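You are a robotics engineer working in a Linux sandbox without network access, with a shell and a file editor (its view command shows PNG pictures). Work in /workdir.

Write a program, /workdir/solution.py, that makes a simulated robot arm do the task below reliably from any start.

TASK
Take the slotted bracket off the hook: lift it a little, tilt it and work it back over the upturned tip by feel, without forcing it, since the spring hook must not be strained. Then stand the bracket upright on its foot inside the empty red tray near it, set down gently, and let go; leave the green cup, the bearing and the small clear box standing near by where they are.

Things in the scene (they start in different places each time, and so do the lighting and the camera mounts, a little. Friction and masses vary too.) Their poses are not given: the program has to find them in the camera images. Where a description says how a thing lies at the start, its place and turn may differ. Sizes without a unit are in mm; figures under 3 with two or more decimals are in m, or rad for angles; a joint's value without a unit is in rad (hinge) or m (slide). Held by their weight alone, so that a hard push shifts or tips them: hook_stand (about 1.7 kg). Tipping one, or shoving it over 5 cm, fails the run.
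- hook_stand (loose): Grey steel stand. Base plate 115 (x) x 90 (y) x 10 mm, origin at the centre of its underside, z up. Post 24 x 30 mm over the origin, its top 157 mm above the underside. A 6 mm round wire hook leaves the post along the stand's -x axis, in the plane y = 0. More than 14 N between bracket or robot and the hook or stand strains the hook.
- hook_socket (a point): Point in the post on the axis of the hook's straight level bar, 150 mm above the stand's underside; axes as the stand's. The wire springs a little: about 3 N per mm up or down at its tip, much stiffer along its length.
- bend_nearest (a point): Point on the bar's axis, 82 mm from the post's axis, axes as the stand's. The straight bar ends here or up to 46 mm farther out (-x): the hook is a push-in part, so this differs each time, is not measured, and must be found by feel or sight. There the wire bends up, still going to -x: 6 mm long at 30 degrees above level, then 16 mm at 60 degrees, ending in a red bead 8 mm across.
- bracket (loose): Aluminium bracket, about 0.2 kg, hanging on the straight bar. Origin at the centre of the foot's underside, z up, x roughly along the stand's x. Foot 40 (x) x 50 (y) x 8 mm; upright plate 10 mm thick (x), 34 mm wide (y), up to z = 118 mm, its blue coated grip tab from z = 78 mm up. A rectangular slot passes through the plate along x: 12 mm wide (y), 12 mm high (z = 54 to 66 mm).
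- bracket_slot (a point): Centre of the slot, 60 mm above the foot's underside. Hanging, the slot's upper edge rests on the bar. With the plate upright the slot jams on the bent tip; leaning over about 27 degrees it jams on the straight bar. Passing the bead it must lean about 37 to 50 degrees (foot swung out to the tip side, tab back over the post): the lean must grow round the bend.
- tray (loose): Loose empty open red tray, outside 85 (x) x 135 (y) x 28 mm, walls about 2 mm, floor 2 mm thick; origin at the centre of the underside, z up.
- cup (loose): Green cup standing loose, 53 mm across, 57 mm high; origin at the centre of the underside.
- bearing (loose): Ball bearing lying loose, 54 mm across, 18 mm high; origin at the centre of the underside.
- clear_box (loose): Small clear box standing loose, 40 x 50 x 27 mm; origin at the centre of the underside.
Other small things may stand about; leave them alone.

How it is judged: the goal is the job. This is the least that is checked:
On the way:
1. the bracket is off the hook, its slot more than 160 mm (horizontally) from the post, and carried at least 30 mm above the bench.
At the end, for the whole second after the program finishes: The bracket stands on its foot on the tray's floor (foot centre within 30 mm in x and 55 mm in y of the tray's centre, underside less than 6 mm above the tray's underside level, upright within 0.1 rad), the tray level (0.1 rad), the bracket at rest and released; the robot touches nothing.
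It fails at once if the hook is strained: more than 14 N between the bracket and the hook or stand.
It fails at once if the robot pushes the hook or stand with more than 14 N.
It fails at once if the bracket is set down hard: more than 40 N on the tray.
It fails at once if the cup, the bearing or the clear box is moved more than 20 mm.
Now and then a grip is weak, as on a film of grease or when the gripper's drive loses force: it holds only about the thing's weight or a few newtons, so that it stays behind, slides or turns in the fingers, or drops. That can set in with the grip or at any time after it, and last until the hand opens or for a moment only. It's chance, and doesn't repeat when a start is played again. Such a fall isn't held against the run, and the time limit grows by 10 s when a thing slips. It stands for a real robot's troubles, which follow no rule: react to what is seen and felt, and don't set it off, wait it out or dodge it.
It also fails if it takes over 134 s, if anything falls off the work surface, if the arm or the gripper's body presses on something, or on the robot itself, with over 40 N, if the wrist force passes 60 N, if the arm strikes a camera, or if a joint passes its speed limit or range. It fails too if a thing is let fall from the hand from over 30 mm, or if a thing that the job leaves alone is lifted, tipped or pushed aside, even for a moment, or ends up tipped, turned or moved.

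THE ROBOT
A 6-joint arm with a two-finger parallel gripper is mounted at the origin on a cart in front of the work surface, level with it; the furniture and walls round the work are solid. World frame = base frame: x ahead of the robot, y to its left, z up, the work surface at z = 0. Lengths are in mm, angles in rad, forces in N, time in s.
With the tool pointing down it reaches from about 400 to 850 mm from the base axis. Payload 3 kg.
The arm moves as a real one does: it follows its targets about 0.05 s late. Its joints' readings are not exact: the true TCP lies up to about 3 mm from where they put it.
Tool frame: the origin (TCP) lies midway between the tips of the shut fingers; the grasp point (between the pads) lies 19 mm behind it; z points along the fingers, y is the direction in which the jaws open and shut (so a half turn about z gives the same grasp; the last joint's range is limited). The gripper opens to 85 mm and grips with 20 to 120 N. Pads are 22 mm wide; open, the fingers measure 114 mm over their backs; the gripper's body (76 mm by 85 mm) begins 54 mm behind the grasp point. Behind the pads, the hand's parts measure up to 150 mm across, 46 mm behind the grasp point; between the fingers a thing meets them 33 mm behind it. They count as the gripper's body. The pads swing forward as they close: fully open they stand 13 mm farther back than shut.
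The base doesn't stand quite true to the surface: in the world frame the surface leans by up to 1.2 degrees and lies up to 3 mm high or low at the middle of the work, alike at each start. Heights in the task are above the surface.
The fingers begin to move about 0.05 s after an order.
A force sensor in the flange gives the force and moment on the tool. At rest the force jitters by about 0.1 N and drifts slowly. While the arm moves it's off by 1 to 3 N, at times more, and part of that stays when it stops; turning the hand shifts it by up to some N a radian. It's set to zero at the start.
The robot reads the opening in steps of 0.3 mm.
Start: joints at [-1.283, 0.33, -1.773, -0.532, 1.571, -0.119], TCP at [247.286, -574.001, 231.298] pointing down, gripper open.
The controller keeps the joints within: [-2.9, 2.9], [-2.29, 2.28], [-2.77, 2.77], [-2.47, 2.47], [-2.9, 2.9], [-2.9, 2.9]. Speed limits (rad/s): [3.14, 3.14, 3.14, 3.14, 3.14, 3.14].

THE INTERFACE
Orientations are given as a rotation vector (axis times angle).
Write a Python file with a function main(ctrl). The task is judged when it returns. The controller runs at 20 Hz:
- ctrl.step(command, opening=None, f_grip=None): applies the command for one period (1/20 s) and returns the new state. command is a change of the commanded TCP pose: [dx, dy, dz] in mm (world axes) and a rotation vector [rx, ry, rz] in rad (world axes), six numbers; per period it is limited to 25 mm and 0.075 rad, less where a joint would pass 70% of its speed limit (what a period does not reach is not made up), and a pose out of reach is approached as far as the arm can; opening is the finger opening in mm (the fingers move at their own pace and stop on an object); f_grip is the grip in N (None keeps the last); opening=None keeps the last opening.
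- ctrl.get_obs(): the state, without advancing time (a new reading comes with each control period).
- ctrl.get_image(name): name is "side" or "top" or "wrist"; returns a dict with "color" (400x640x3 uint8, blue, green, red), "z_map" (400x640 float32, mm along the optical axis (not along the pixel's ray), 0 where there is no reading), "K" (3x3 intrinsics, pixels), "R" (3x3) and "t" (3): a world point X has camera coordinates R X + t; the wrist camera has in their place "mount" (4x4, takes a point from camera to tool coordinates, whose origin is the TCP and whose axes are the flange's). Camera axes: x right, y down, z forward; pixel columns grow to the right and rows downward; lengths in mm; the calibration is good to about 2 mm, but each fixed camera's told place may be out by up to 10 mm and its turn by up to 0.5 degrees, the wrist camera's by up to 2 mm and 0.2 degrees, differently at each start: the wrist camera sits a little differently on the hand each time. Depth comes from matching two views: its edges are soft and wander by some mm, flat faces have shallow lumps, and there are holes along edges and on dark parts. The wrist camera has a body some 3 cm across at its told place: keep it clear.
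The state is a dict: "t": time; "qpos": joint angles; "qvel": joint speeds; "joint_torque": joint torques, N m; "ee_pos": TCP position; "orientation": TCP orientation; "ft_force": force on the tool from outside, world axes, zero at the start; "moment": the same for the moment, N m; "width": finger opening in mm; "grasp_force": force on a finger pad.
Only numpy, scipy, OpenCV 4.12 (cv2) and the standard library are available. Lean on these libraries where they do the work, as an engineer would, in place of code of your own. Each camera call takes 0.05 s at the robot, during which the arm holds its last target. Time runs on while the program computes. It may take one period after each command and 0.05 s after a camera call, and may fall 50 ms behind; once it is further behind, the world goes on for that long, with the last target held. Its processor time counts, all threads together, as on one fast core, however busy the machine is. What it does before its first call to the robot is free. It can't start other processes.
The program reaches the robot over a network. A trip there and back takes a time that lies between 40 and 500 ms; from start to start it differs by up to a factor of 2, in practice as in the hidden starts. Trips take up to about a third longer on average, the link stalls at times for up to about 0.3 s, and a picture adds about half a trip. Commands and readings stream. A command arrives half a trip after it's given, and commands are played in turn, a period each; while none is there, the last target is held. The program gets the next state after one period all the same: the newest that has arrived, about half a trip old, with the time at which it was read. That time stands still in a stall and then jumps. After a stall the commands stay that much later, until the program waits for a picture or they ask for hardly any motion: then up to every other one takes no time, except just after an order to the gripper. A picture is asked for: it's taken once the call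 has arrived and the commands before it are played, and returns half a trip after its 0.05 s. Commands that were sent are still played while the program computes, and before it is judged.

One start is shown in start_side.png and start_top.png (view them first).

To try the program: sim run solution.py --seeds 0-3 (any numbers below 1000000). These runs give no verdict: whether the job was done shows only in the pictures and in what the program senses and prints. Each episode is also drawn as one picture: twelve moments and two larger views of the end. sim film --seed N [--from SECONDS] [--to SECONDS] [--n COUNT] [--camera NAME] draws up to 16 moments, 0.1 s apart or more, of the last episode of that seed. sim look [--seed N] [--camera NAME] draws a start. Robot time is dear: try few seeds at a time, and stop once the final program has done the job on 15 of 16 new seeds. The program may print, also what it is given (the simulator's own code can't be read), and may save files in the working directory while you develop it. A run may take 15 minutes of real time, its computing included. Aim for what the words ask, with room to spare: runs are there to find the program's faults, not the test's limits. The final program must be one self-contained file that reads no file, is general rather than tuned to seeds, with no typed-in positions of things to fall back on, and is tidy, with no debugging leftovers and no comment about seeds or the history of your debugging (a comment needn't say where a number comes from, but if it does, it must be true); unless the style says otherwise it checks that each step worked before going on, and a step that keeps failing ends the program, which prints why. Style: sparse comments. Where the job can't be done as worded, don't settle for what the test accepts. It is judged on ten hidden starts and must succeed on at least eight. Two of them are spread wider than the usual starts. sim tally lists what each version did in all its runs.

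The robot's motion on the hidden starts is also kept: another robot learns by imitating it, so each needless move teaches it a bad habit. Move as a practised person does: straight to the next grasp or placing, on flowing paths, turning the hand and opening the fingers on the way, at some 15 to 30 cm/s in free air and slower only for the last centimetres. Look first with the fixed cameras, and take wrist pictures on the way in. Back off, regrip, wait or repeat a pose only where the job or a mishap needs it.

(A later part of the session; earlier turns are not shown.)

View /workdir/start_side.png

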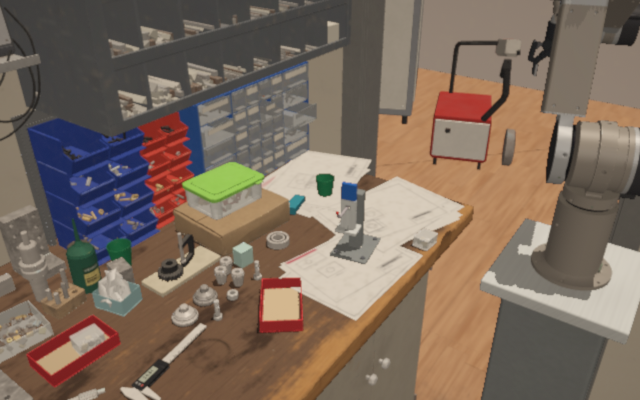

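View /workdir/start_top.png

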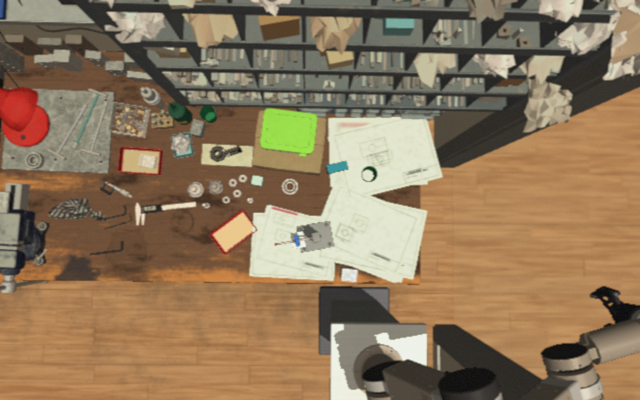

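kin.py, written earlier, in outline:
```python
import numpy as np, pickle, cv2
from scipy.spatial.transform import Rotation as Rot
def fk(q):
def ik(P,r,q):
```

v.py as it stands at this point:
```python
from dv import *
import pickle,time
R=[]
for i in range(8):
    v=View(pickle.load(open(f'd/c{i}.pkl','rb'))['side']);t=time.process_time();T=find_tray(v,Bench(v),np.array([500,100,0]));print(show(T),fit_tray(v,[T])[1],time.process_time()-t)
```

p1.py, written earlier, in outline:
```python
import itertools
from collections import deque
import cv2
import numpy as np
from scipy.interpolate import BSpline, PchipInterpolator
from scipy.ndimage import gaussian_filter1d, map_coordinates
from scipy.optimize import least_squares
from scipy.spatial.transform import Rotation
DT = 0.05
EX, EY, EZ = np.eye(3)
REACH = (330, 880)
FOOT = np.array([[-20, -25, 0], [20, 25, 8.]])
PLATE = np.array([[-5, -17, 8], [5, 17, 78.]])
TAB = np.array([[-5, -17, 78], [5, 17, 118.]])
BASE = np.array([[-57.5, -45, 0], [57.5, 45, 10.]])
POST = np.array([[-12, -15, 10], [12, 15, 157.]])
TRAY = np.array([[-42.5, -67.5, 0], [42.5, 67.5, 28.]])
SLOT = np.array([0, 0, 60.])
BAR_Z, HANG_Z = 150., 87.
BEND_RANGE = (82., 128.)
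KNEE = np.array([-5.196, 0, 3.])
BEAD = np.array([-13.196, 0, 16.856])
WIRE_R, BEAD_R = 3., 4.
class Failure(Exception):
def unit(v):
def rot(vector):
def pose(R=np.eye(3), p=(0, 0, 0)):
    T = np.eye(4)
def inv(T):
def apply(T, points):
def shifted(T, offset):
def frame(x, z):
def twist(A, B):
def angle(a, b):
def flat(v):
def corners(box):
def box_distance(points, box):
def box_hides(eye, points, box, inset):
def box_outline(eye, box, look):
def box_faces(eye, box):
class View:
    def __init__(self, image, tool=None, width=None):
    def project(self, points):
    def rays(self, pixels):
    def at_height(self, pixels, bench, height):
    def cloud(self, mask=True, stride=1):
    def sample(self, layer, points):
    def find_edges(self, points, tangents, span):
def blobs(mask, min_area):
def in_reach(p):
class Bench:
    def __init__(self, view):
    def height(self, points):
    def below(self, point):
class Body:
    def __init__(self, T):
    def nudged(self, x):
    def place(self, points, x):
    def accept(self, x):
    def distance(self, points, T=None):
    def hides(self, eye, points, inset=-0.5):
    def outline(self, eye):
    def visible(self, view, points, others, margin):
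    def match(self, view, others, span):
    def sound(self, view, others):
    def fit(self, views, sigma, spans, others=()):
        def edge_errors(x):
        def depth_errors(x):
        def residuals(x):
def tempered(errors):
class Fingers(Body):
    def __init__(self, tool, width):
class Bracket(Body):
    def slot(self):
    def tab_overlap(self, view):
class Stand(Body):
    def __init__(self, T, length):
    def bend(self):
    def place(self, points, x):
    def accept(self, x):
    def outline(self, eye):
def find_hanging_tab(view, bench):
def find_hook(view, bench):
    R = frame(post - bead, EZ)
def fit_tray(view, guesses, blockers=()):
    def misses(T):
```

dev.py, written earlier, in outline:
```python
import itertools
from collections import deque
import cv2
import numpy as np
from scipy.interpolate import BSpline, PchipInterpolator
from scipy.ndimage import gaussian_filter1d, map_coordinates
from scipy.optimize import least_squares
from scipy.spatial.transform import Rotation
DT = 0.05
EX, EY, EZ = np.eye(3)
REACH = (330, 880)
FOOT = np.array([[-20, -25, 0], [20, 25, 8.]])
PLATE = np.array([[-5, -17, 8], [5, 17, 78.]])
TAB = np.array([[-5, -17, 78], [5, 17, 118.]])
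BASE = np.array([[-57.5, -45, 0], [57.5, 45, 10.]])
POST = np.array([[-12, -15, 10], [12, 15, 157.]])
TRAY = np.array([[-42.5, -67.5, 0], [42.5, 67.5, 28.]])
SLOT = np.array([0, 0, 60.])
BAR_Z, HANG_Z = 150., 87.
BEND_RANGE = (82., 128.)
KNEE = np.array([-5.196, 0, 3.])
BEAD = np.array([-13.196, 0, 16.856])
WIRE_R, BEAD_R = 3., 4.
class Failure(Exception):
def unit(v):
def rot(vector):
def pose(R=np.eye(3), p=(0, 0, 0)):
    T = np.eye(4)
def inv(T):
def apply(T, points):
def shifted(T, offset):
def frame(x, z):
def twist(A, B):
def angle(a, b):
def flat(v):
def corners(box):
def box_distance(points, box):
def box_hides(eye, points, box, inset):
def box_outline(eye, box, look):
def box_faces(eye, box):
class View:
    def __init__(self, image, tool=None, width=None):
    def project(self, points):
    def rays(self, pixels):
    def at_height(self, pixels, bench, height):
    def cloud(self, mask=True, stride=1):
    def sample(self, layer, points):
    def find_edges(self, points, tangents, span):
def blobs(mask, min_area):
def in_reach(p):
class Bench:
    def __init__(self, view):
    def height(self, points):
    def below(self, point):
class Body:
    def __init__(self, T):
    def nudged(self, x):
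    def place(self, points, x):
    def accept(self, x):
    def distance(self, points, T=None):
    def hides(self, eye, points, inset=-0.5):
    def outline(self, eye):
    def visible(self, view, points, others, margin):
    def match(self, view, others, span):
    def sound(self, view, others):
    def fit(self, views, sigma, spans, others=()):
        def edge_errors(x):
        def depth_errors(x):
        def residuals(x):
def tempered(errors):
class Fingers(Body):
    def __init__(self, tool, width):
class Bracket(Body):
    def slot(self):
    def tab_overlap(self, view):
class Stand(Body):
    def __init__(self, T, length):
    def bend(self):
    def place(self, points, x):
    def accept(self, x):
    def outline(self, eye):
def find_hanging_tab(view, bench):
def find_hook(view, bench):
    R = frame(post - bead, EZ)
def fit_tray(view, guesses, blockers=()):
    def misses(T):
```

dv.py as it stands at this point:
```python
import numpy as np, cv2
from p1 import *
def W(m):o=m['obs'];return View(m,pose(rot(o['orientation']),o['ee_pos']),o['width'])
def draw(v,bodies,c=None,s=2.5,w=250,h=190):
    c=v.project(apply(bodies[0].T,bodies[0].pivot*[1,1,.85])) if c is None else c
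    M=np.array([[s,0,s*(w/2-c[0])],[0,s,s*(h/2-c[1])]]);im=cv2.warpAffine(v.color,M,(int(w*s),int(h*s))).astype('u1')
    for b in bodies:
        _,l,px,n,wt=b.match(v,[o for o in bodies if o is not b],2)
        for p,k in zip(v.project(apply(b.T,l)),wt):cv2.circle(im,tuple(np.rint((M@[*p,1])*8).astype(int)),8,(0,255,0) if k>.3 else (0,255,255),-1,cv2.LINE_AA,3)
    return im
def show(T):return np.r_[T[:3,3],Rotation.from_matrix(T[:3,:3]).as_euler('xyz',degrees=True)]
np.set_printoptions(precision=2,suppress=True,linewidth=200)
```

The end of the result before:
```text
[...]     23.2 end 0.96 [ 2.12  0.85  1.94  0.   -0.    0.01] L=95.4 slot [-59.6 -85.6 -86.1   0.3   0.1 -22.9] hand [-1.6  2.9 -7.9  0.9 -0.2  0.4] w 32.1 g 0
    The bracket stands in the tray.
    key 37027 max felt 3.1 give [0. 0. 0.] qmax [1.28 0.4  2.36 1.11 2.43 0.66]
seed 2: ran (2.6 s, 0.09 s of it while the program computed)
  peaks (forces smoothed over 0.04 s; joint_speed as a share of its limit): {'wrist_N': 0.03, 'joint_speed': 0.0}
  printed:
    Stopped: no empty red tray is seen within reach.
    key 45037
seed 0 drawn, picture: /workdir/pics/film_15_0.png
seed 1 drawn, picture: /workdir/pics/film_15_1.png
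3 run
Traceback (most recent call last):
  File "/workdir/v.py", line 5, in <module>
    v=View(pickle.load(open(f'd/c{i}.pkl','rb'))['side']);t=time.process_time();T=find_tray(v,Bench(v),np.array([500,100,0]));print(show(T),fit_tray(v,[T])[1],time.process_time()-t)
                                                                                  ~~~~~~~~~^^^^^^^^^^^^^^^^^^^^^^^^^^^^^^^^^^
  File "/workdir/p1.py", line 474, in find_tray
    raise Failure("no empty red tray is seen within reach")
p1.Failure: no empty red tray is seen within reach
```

```bash
cd /workdir; cat > pl.py <<'E'
import sys,pickle
from kin import plot
from dv import *
P=[];I=[]
for k in sys.argv[1:]:
    R=pickle.load(open(f'd/r_{k}.pkl','rb'));L=np.array(R['log']);O=R['obs'];t=np.array([o['t'] for o in O]);F=np.array([o['ft_force'] for o in O])
    P+=[(k+' F, width/10, grasp/20',[(t,F[:,j]) for j in range(3)]+[(t,np.array([o['width']/10 for o in O])),(t,np.array([o['grasp_force']/20 for o in O]))])]
    if len(L):
      th=L[:,13]*180/np.pi;rows=PASSAGE;n=np.interp(-L[:,10],rows[:,0],rows[:,1])
      P+=[('force xyz, lean*5',[(L[:,0],L[:,j]) for j in(4,5,6)]+[(L[:,0],L[:,13]*5)]),('give xyz, normal err, y err',[(L[:,0],L[:,j]) for j in(7,8,9)]+[(L[:,0],(L[:,12]-n)*np.cos(L[:,13])),(L[:,0],L[:,11])])]
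    r=[]
    for i,sT,l,bT in R['notes']:
        v=W(R['im'][i]);r.append(draw(v,[Bracket(bT),Stand(sT,l)],s=1.5,w=320,h=240))
    while len(r)%4:r.append(r[0]*0)
    I+=[np.hstack(r[i:i+4]) for i in range(0,len(r),4)]
plot(P,'a.png')
if I:cv2.imwrite('b.png',np.vstack(I))
E
python3 pl.py 40447 37027
cat > v.py <<'E'
from dv import *
import pickle
R=[]
for i in range(8):
    v=View(pickle.load(open(f'd/c{i}.pkl','rb'))['side']);c=v.color.astype('u1');c[v.red]=(0,255,0);R.append(c[:,:480])
cv2.imwrite('c.png',np.vstack([np.hstack(R[:4]),np.hstack(R[4:])]))
E
python3 v.py
```

View /workdir/a.png

View /workdir/b.png

View /workdir/c.png

```text
Traceback (most recent call last):
  File "/workdir/pl.py", line 9, in <module>
    th=L[:,13]*180/np.pi;rows=PASSAGE;n=np.interp(-L[:,10],rows[:,0],rows[:,1])
                              ^^^^^^^
NameError: name 'PASSAGE' is not defined
```

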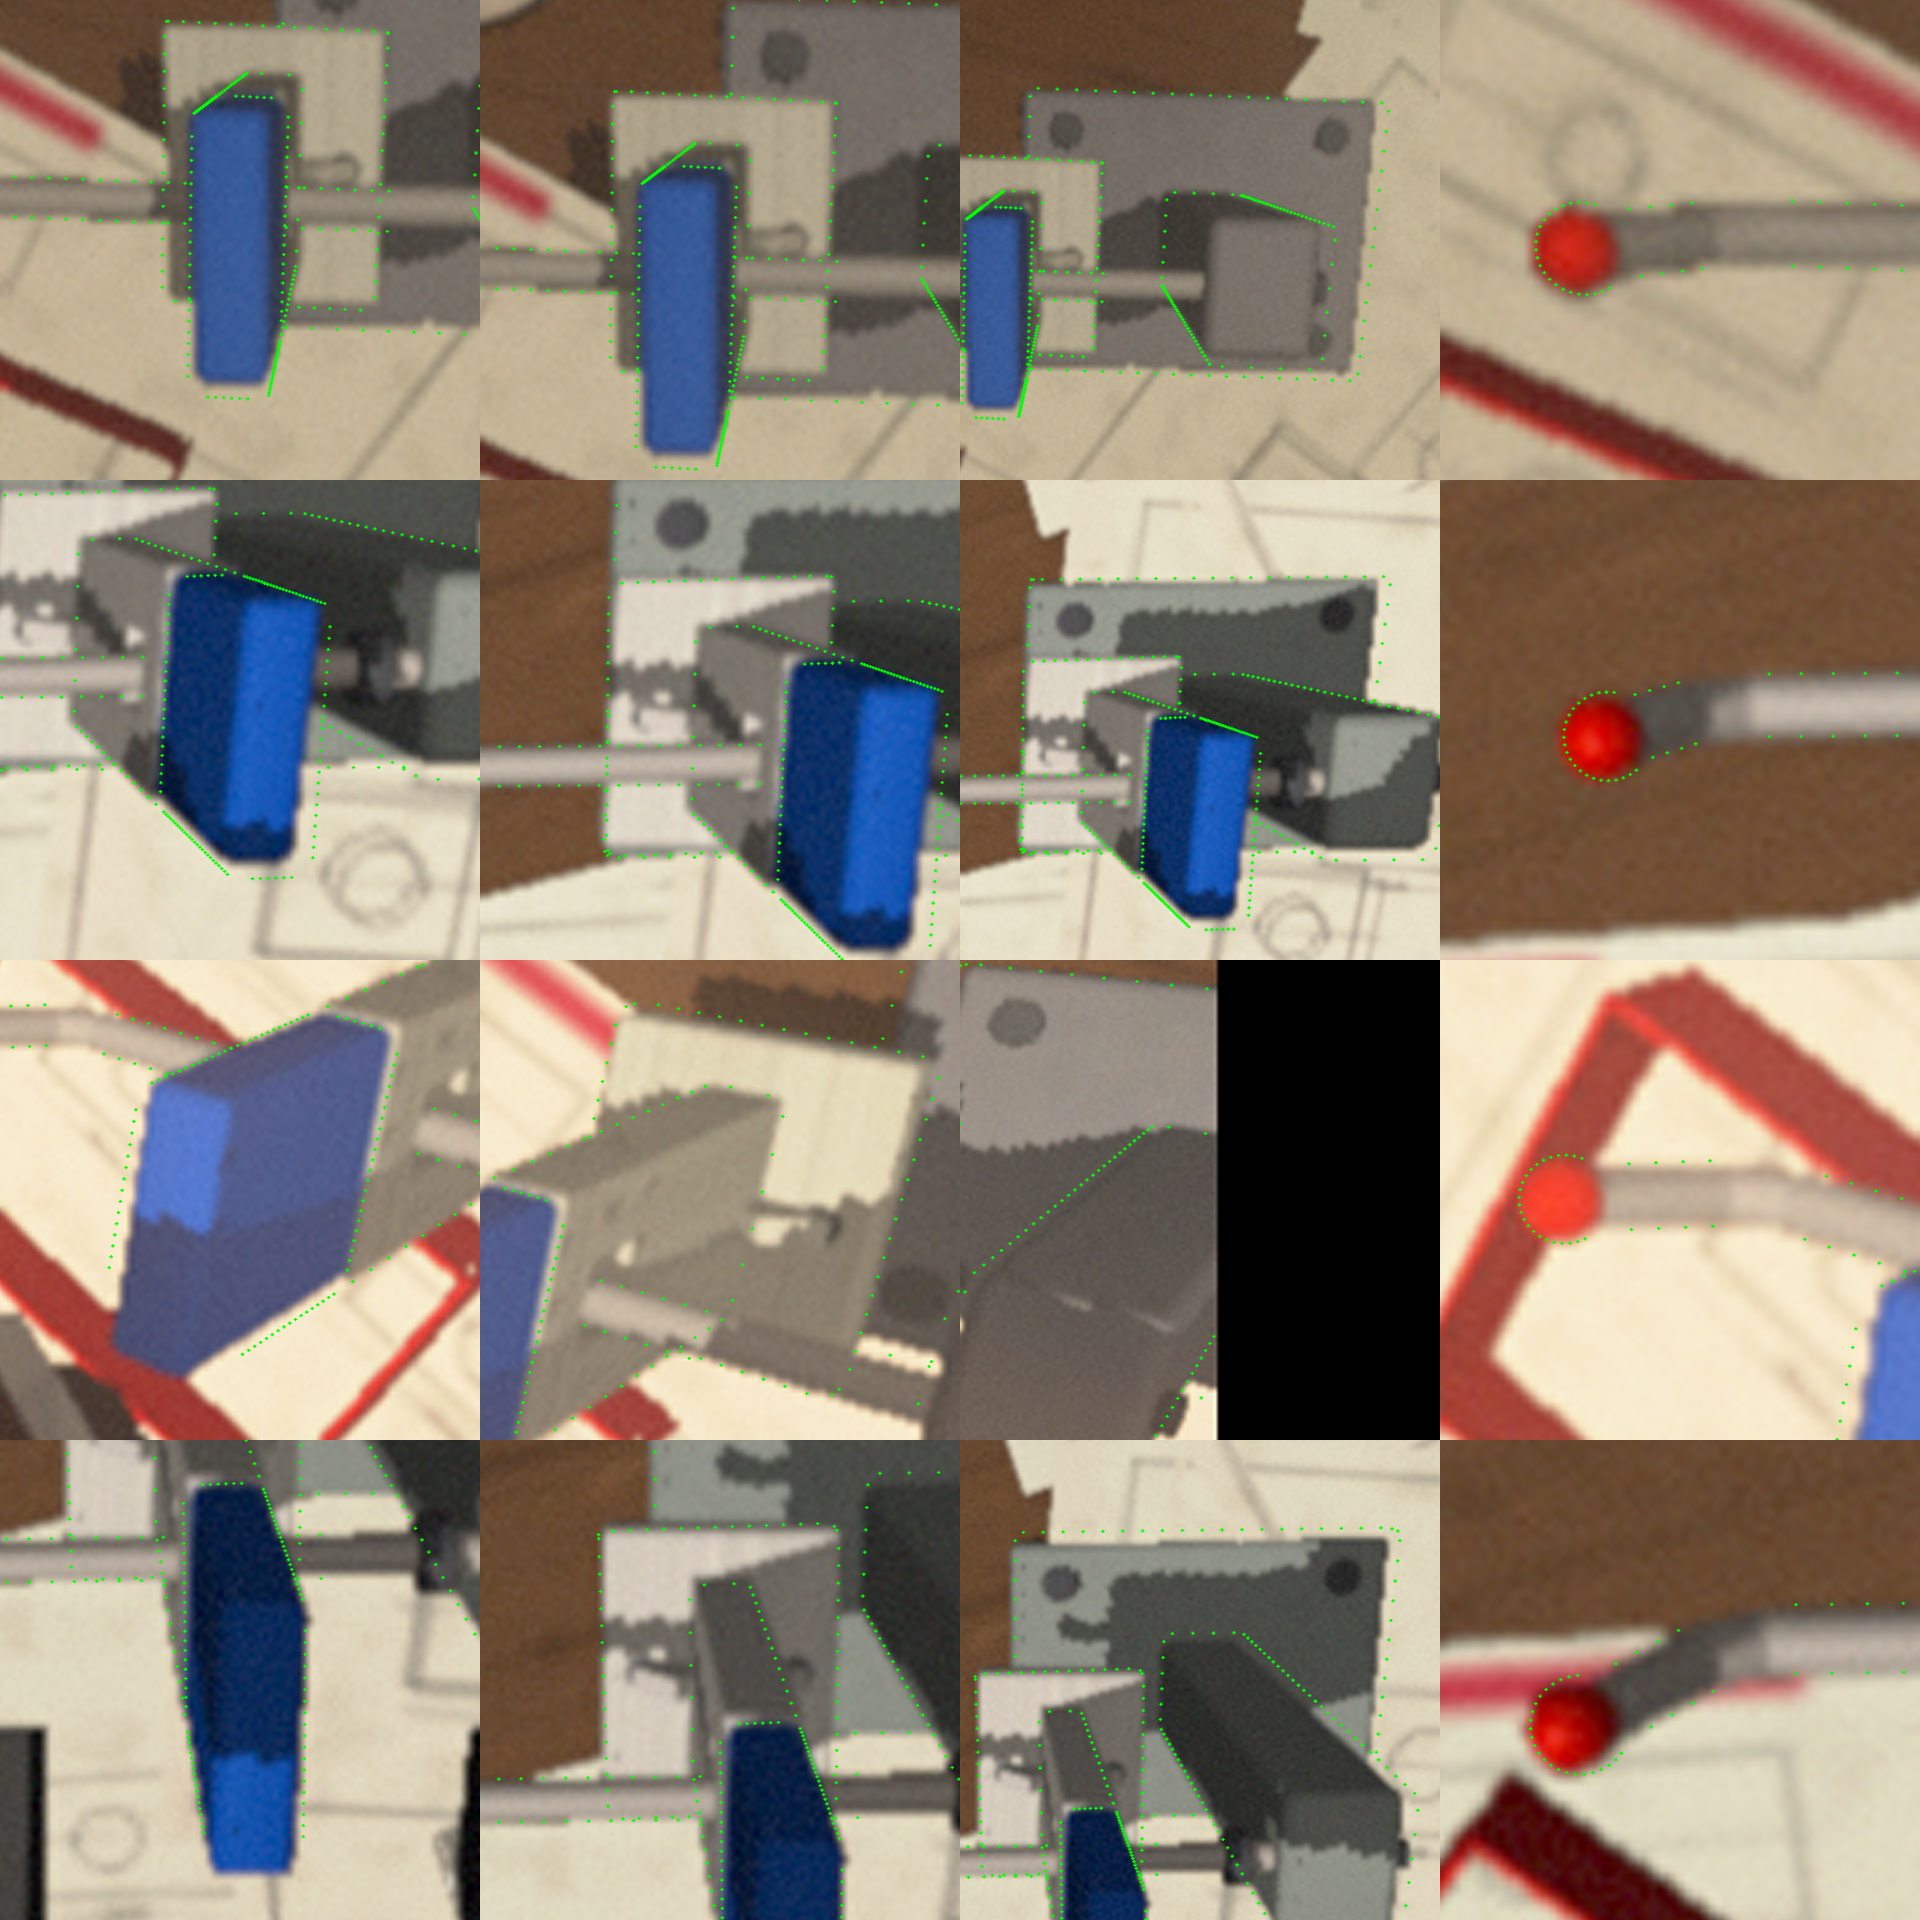

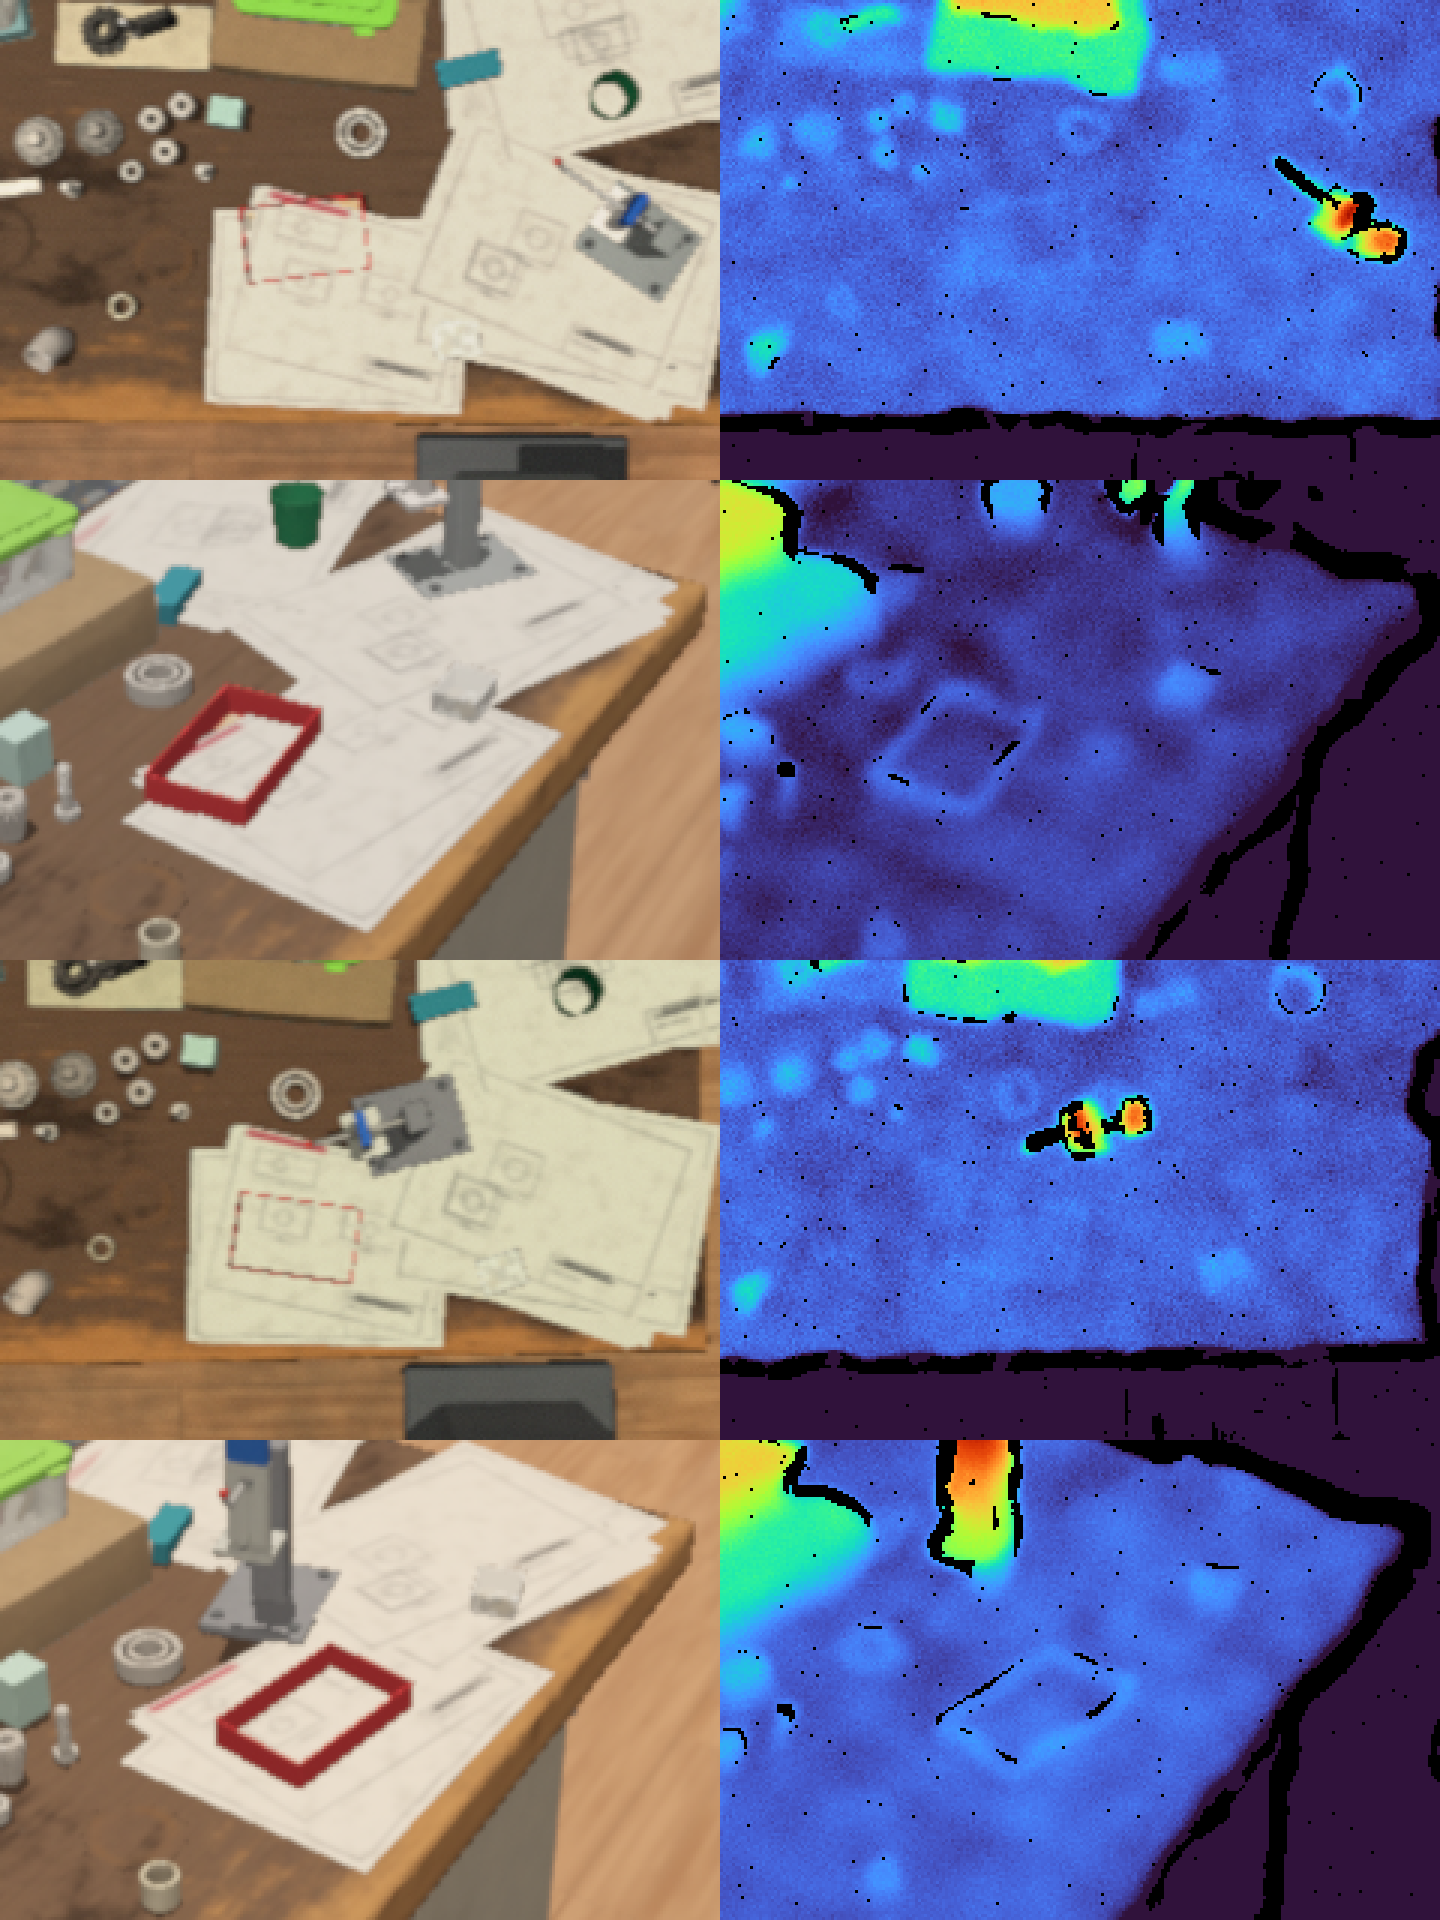

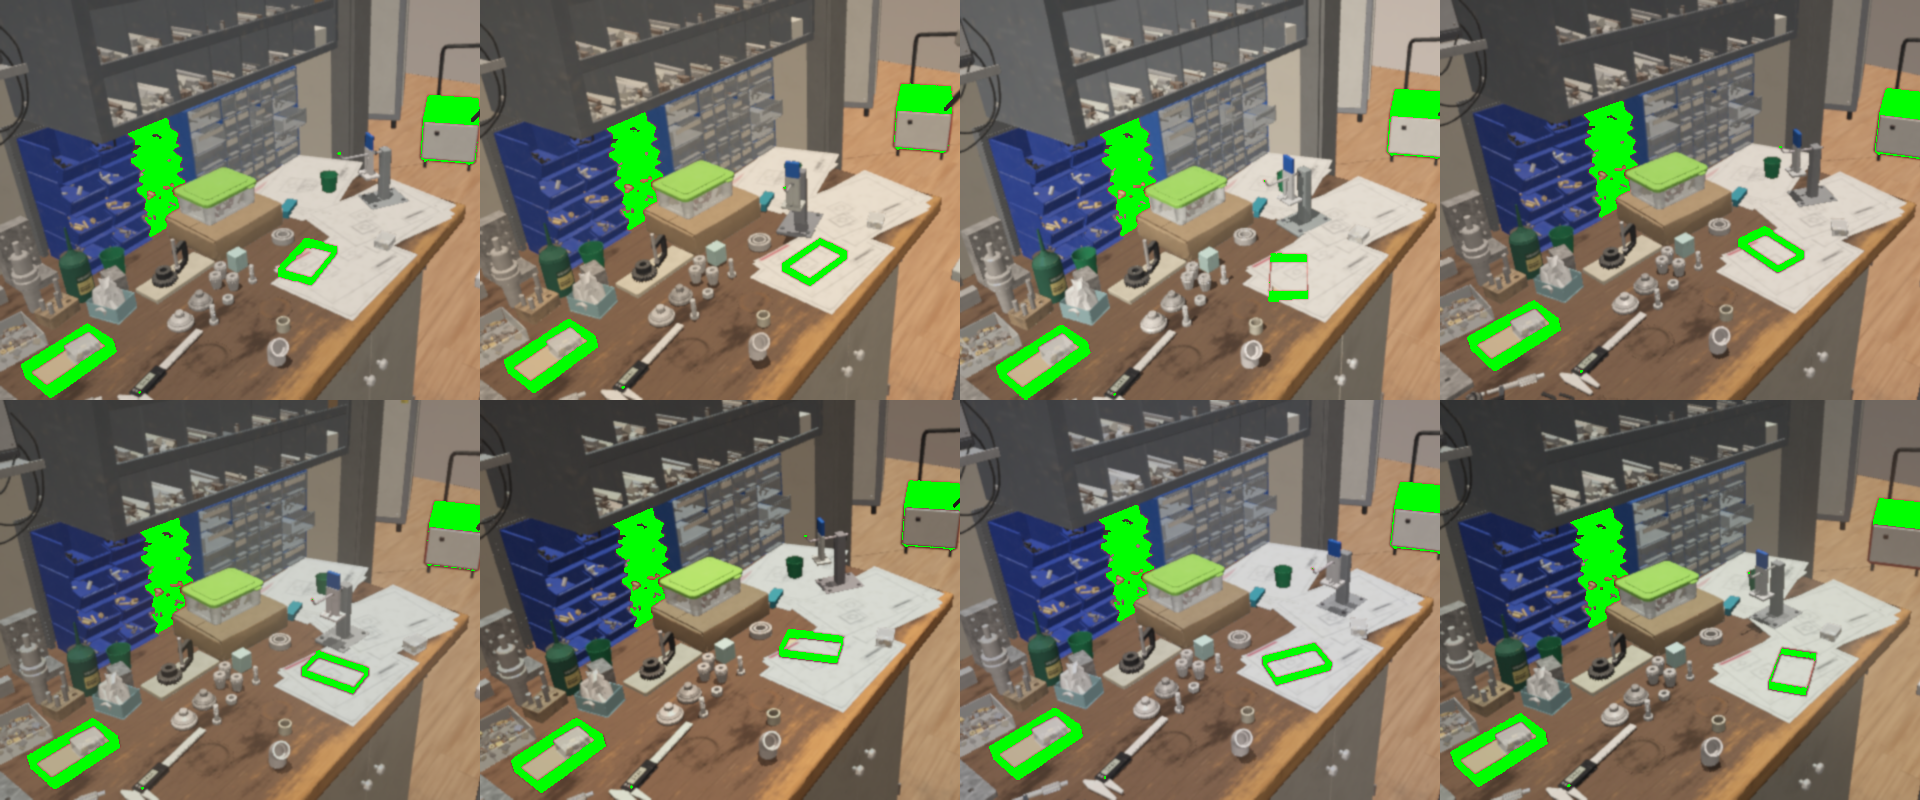

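```bash
cd /workdir; sed -i 's/from p1 import/from dev import/' dv.py; python3 pl.py 40447 37027
```

View /workdir/a.png

View /workdir/b.png

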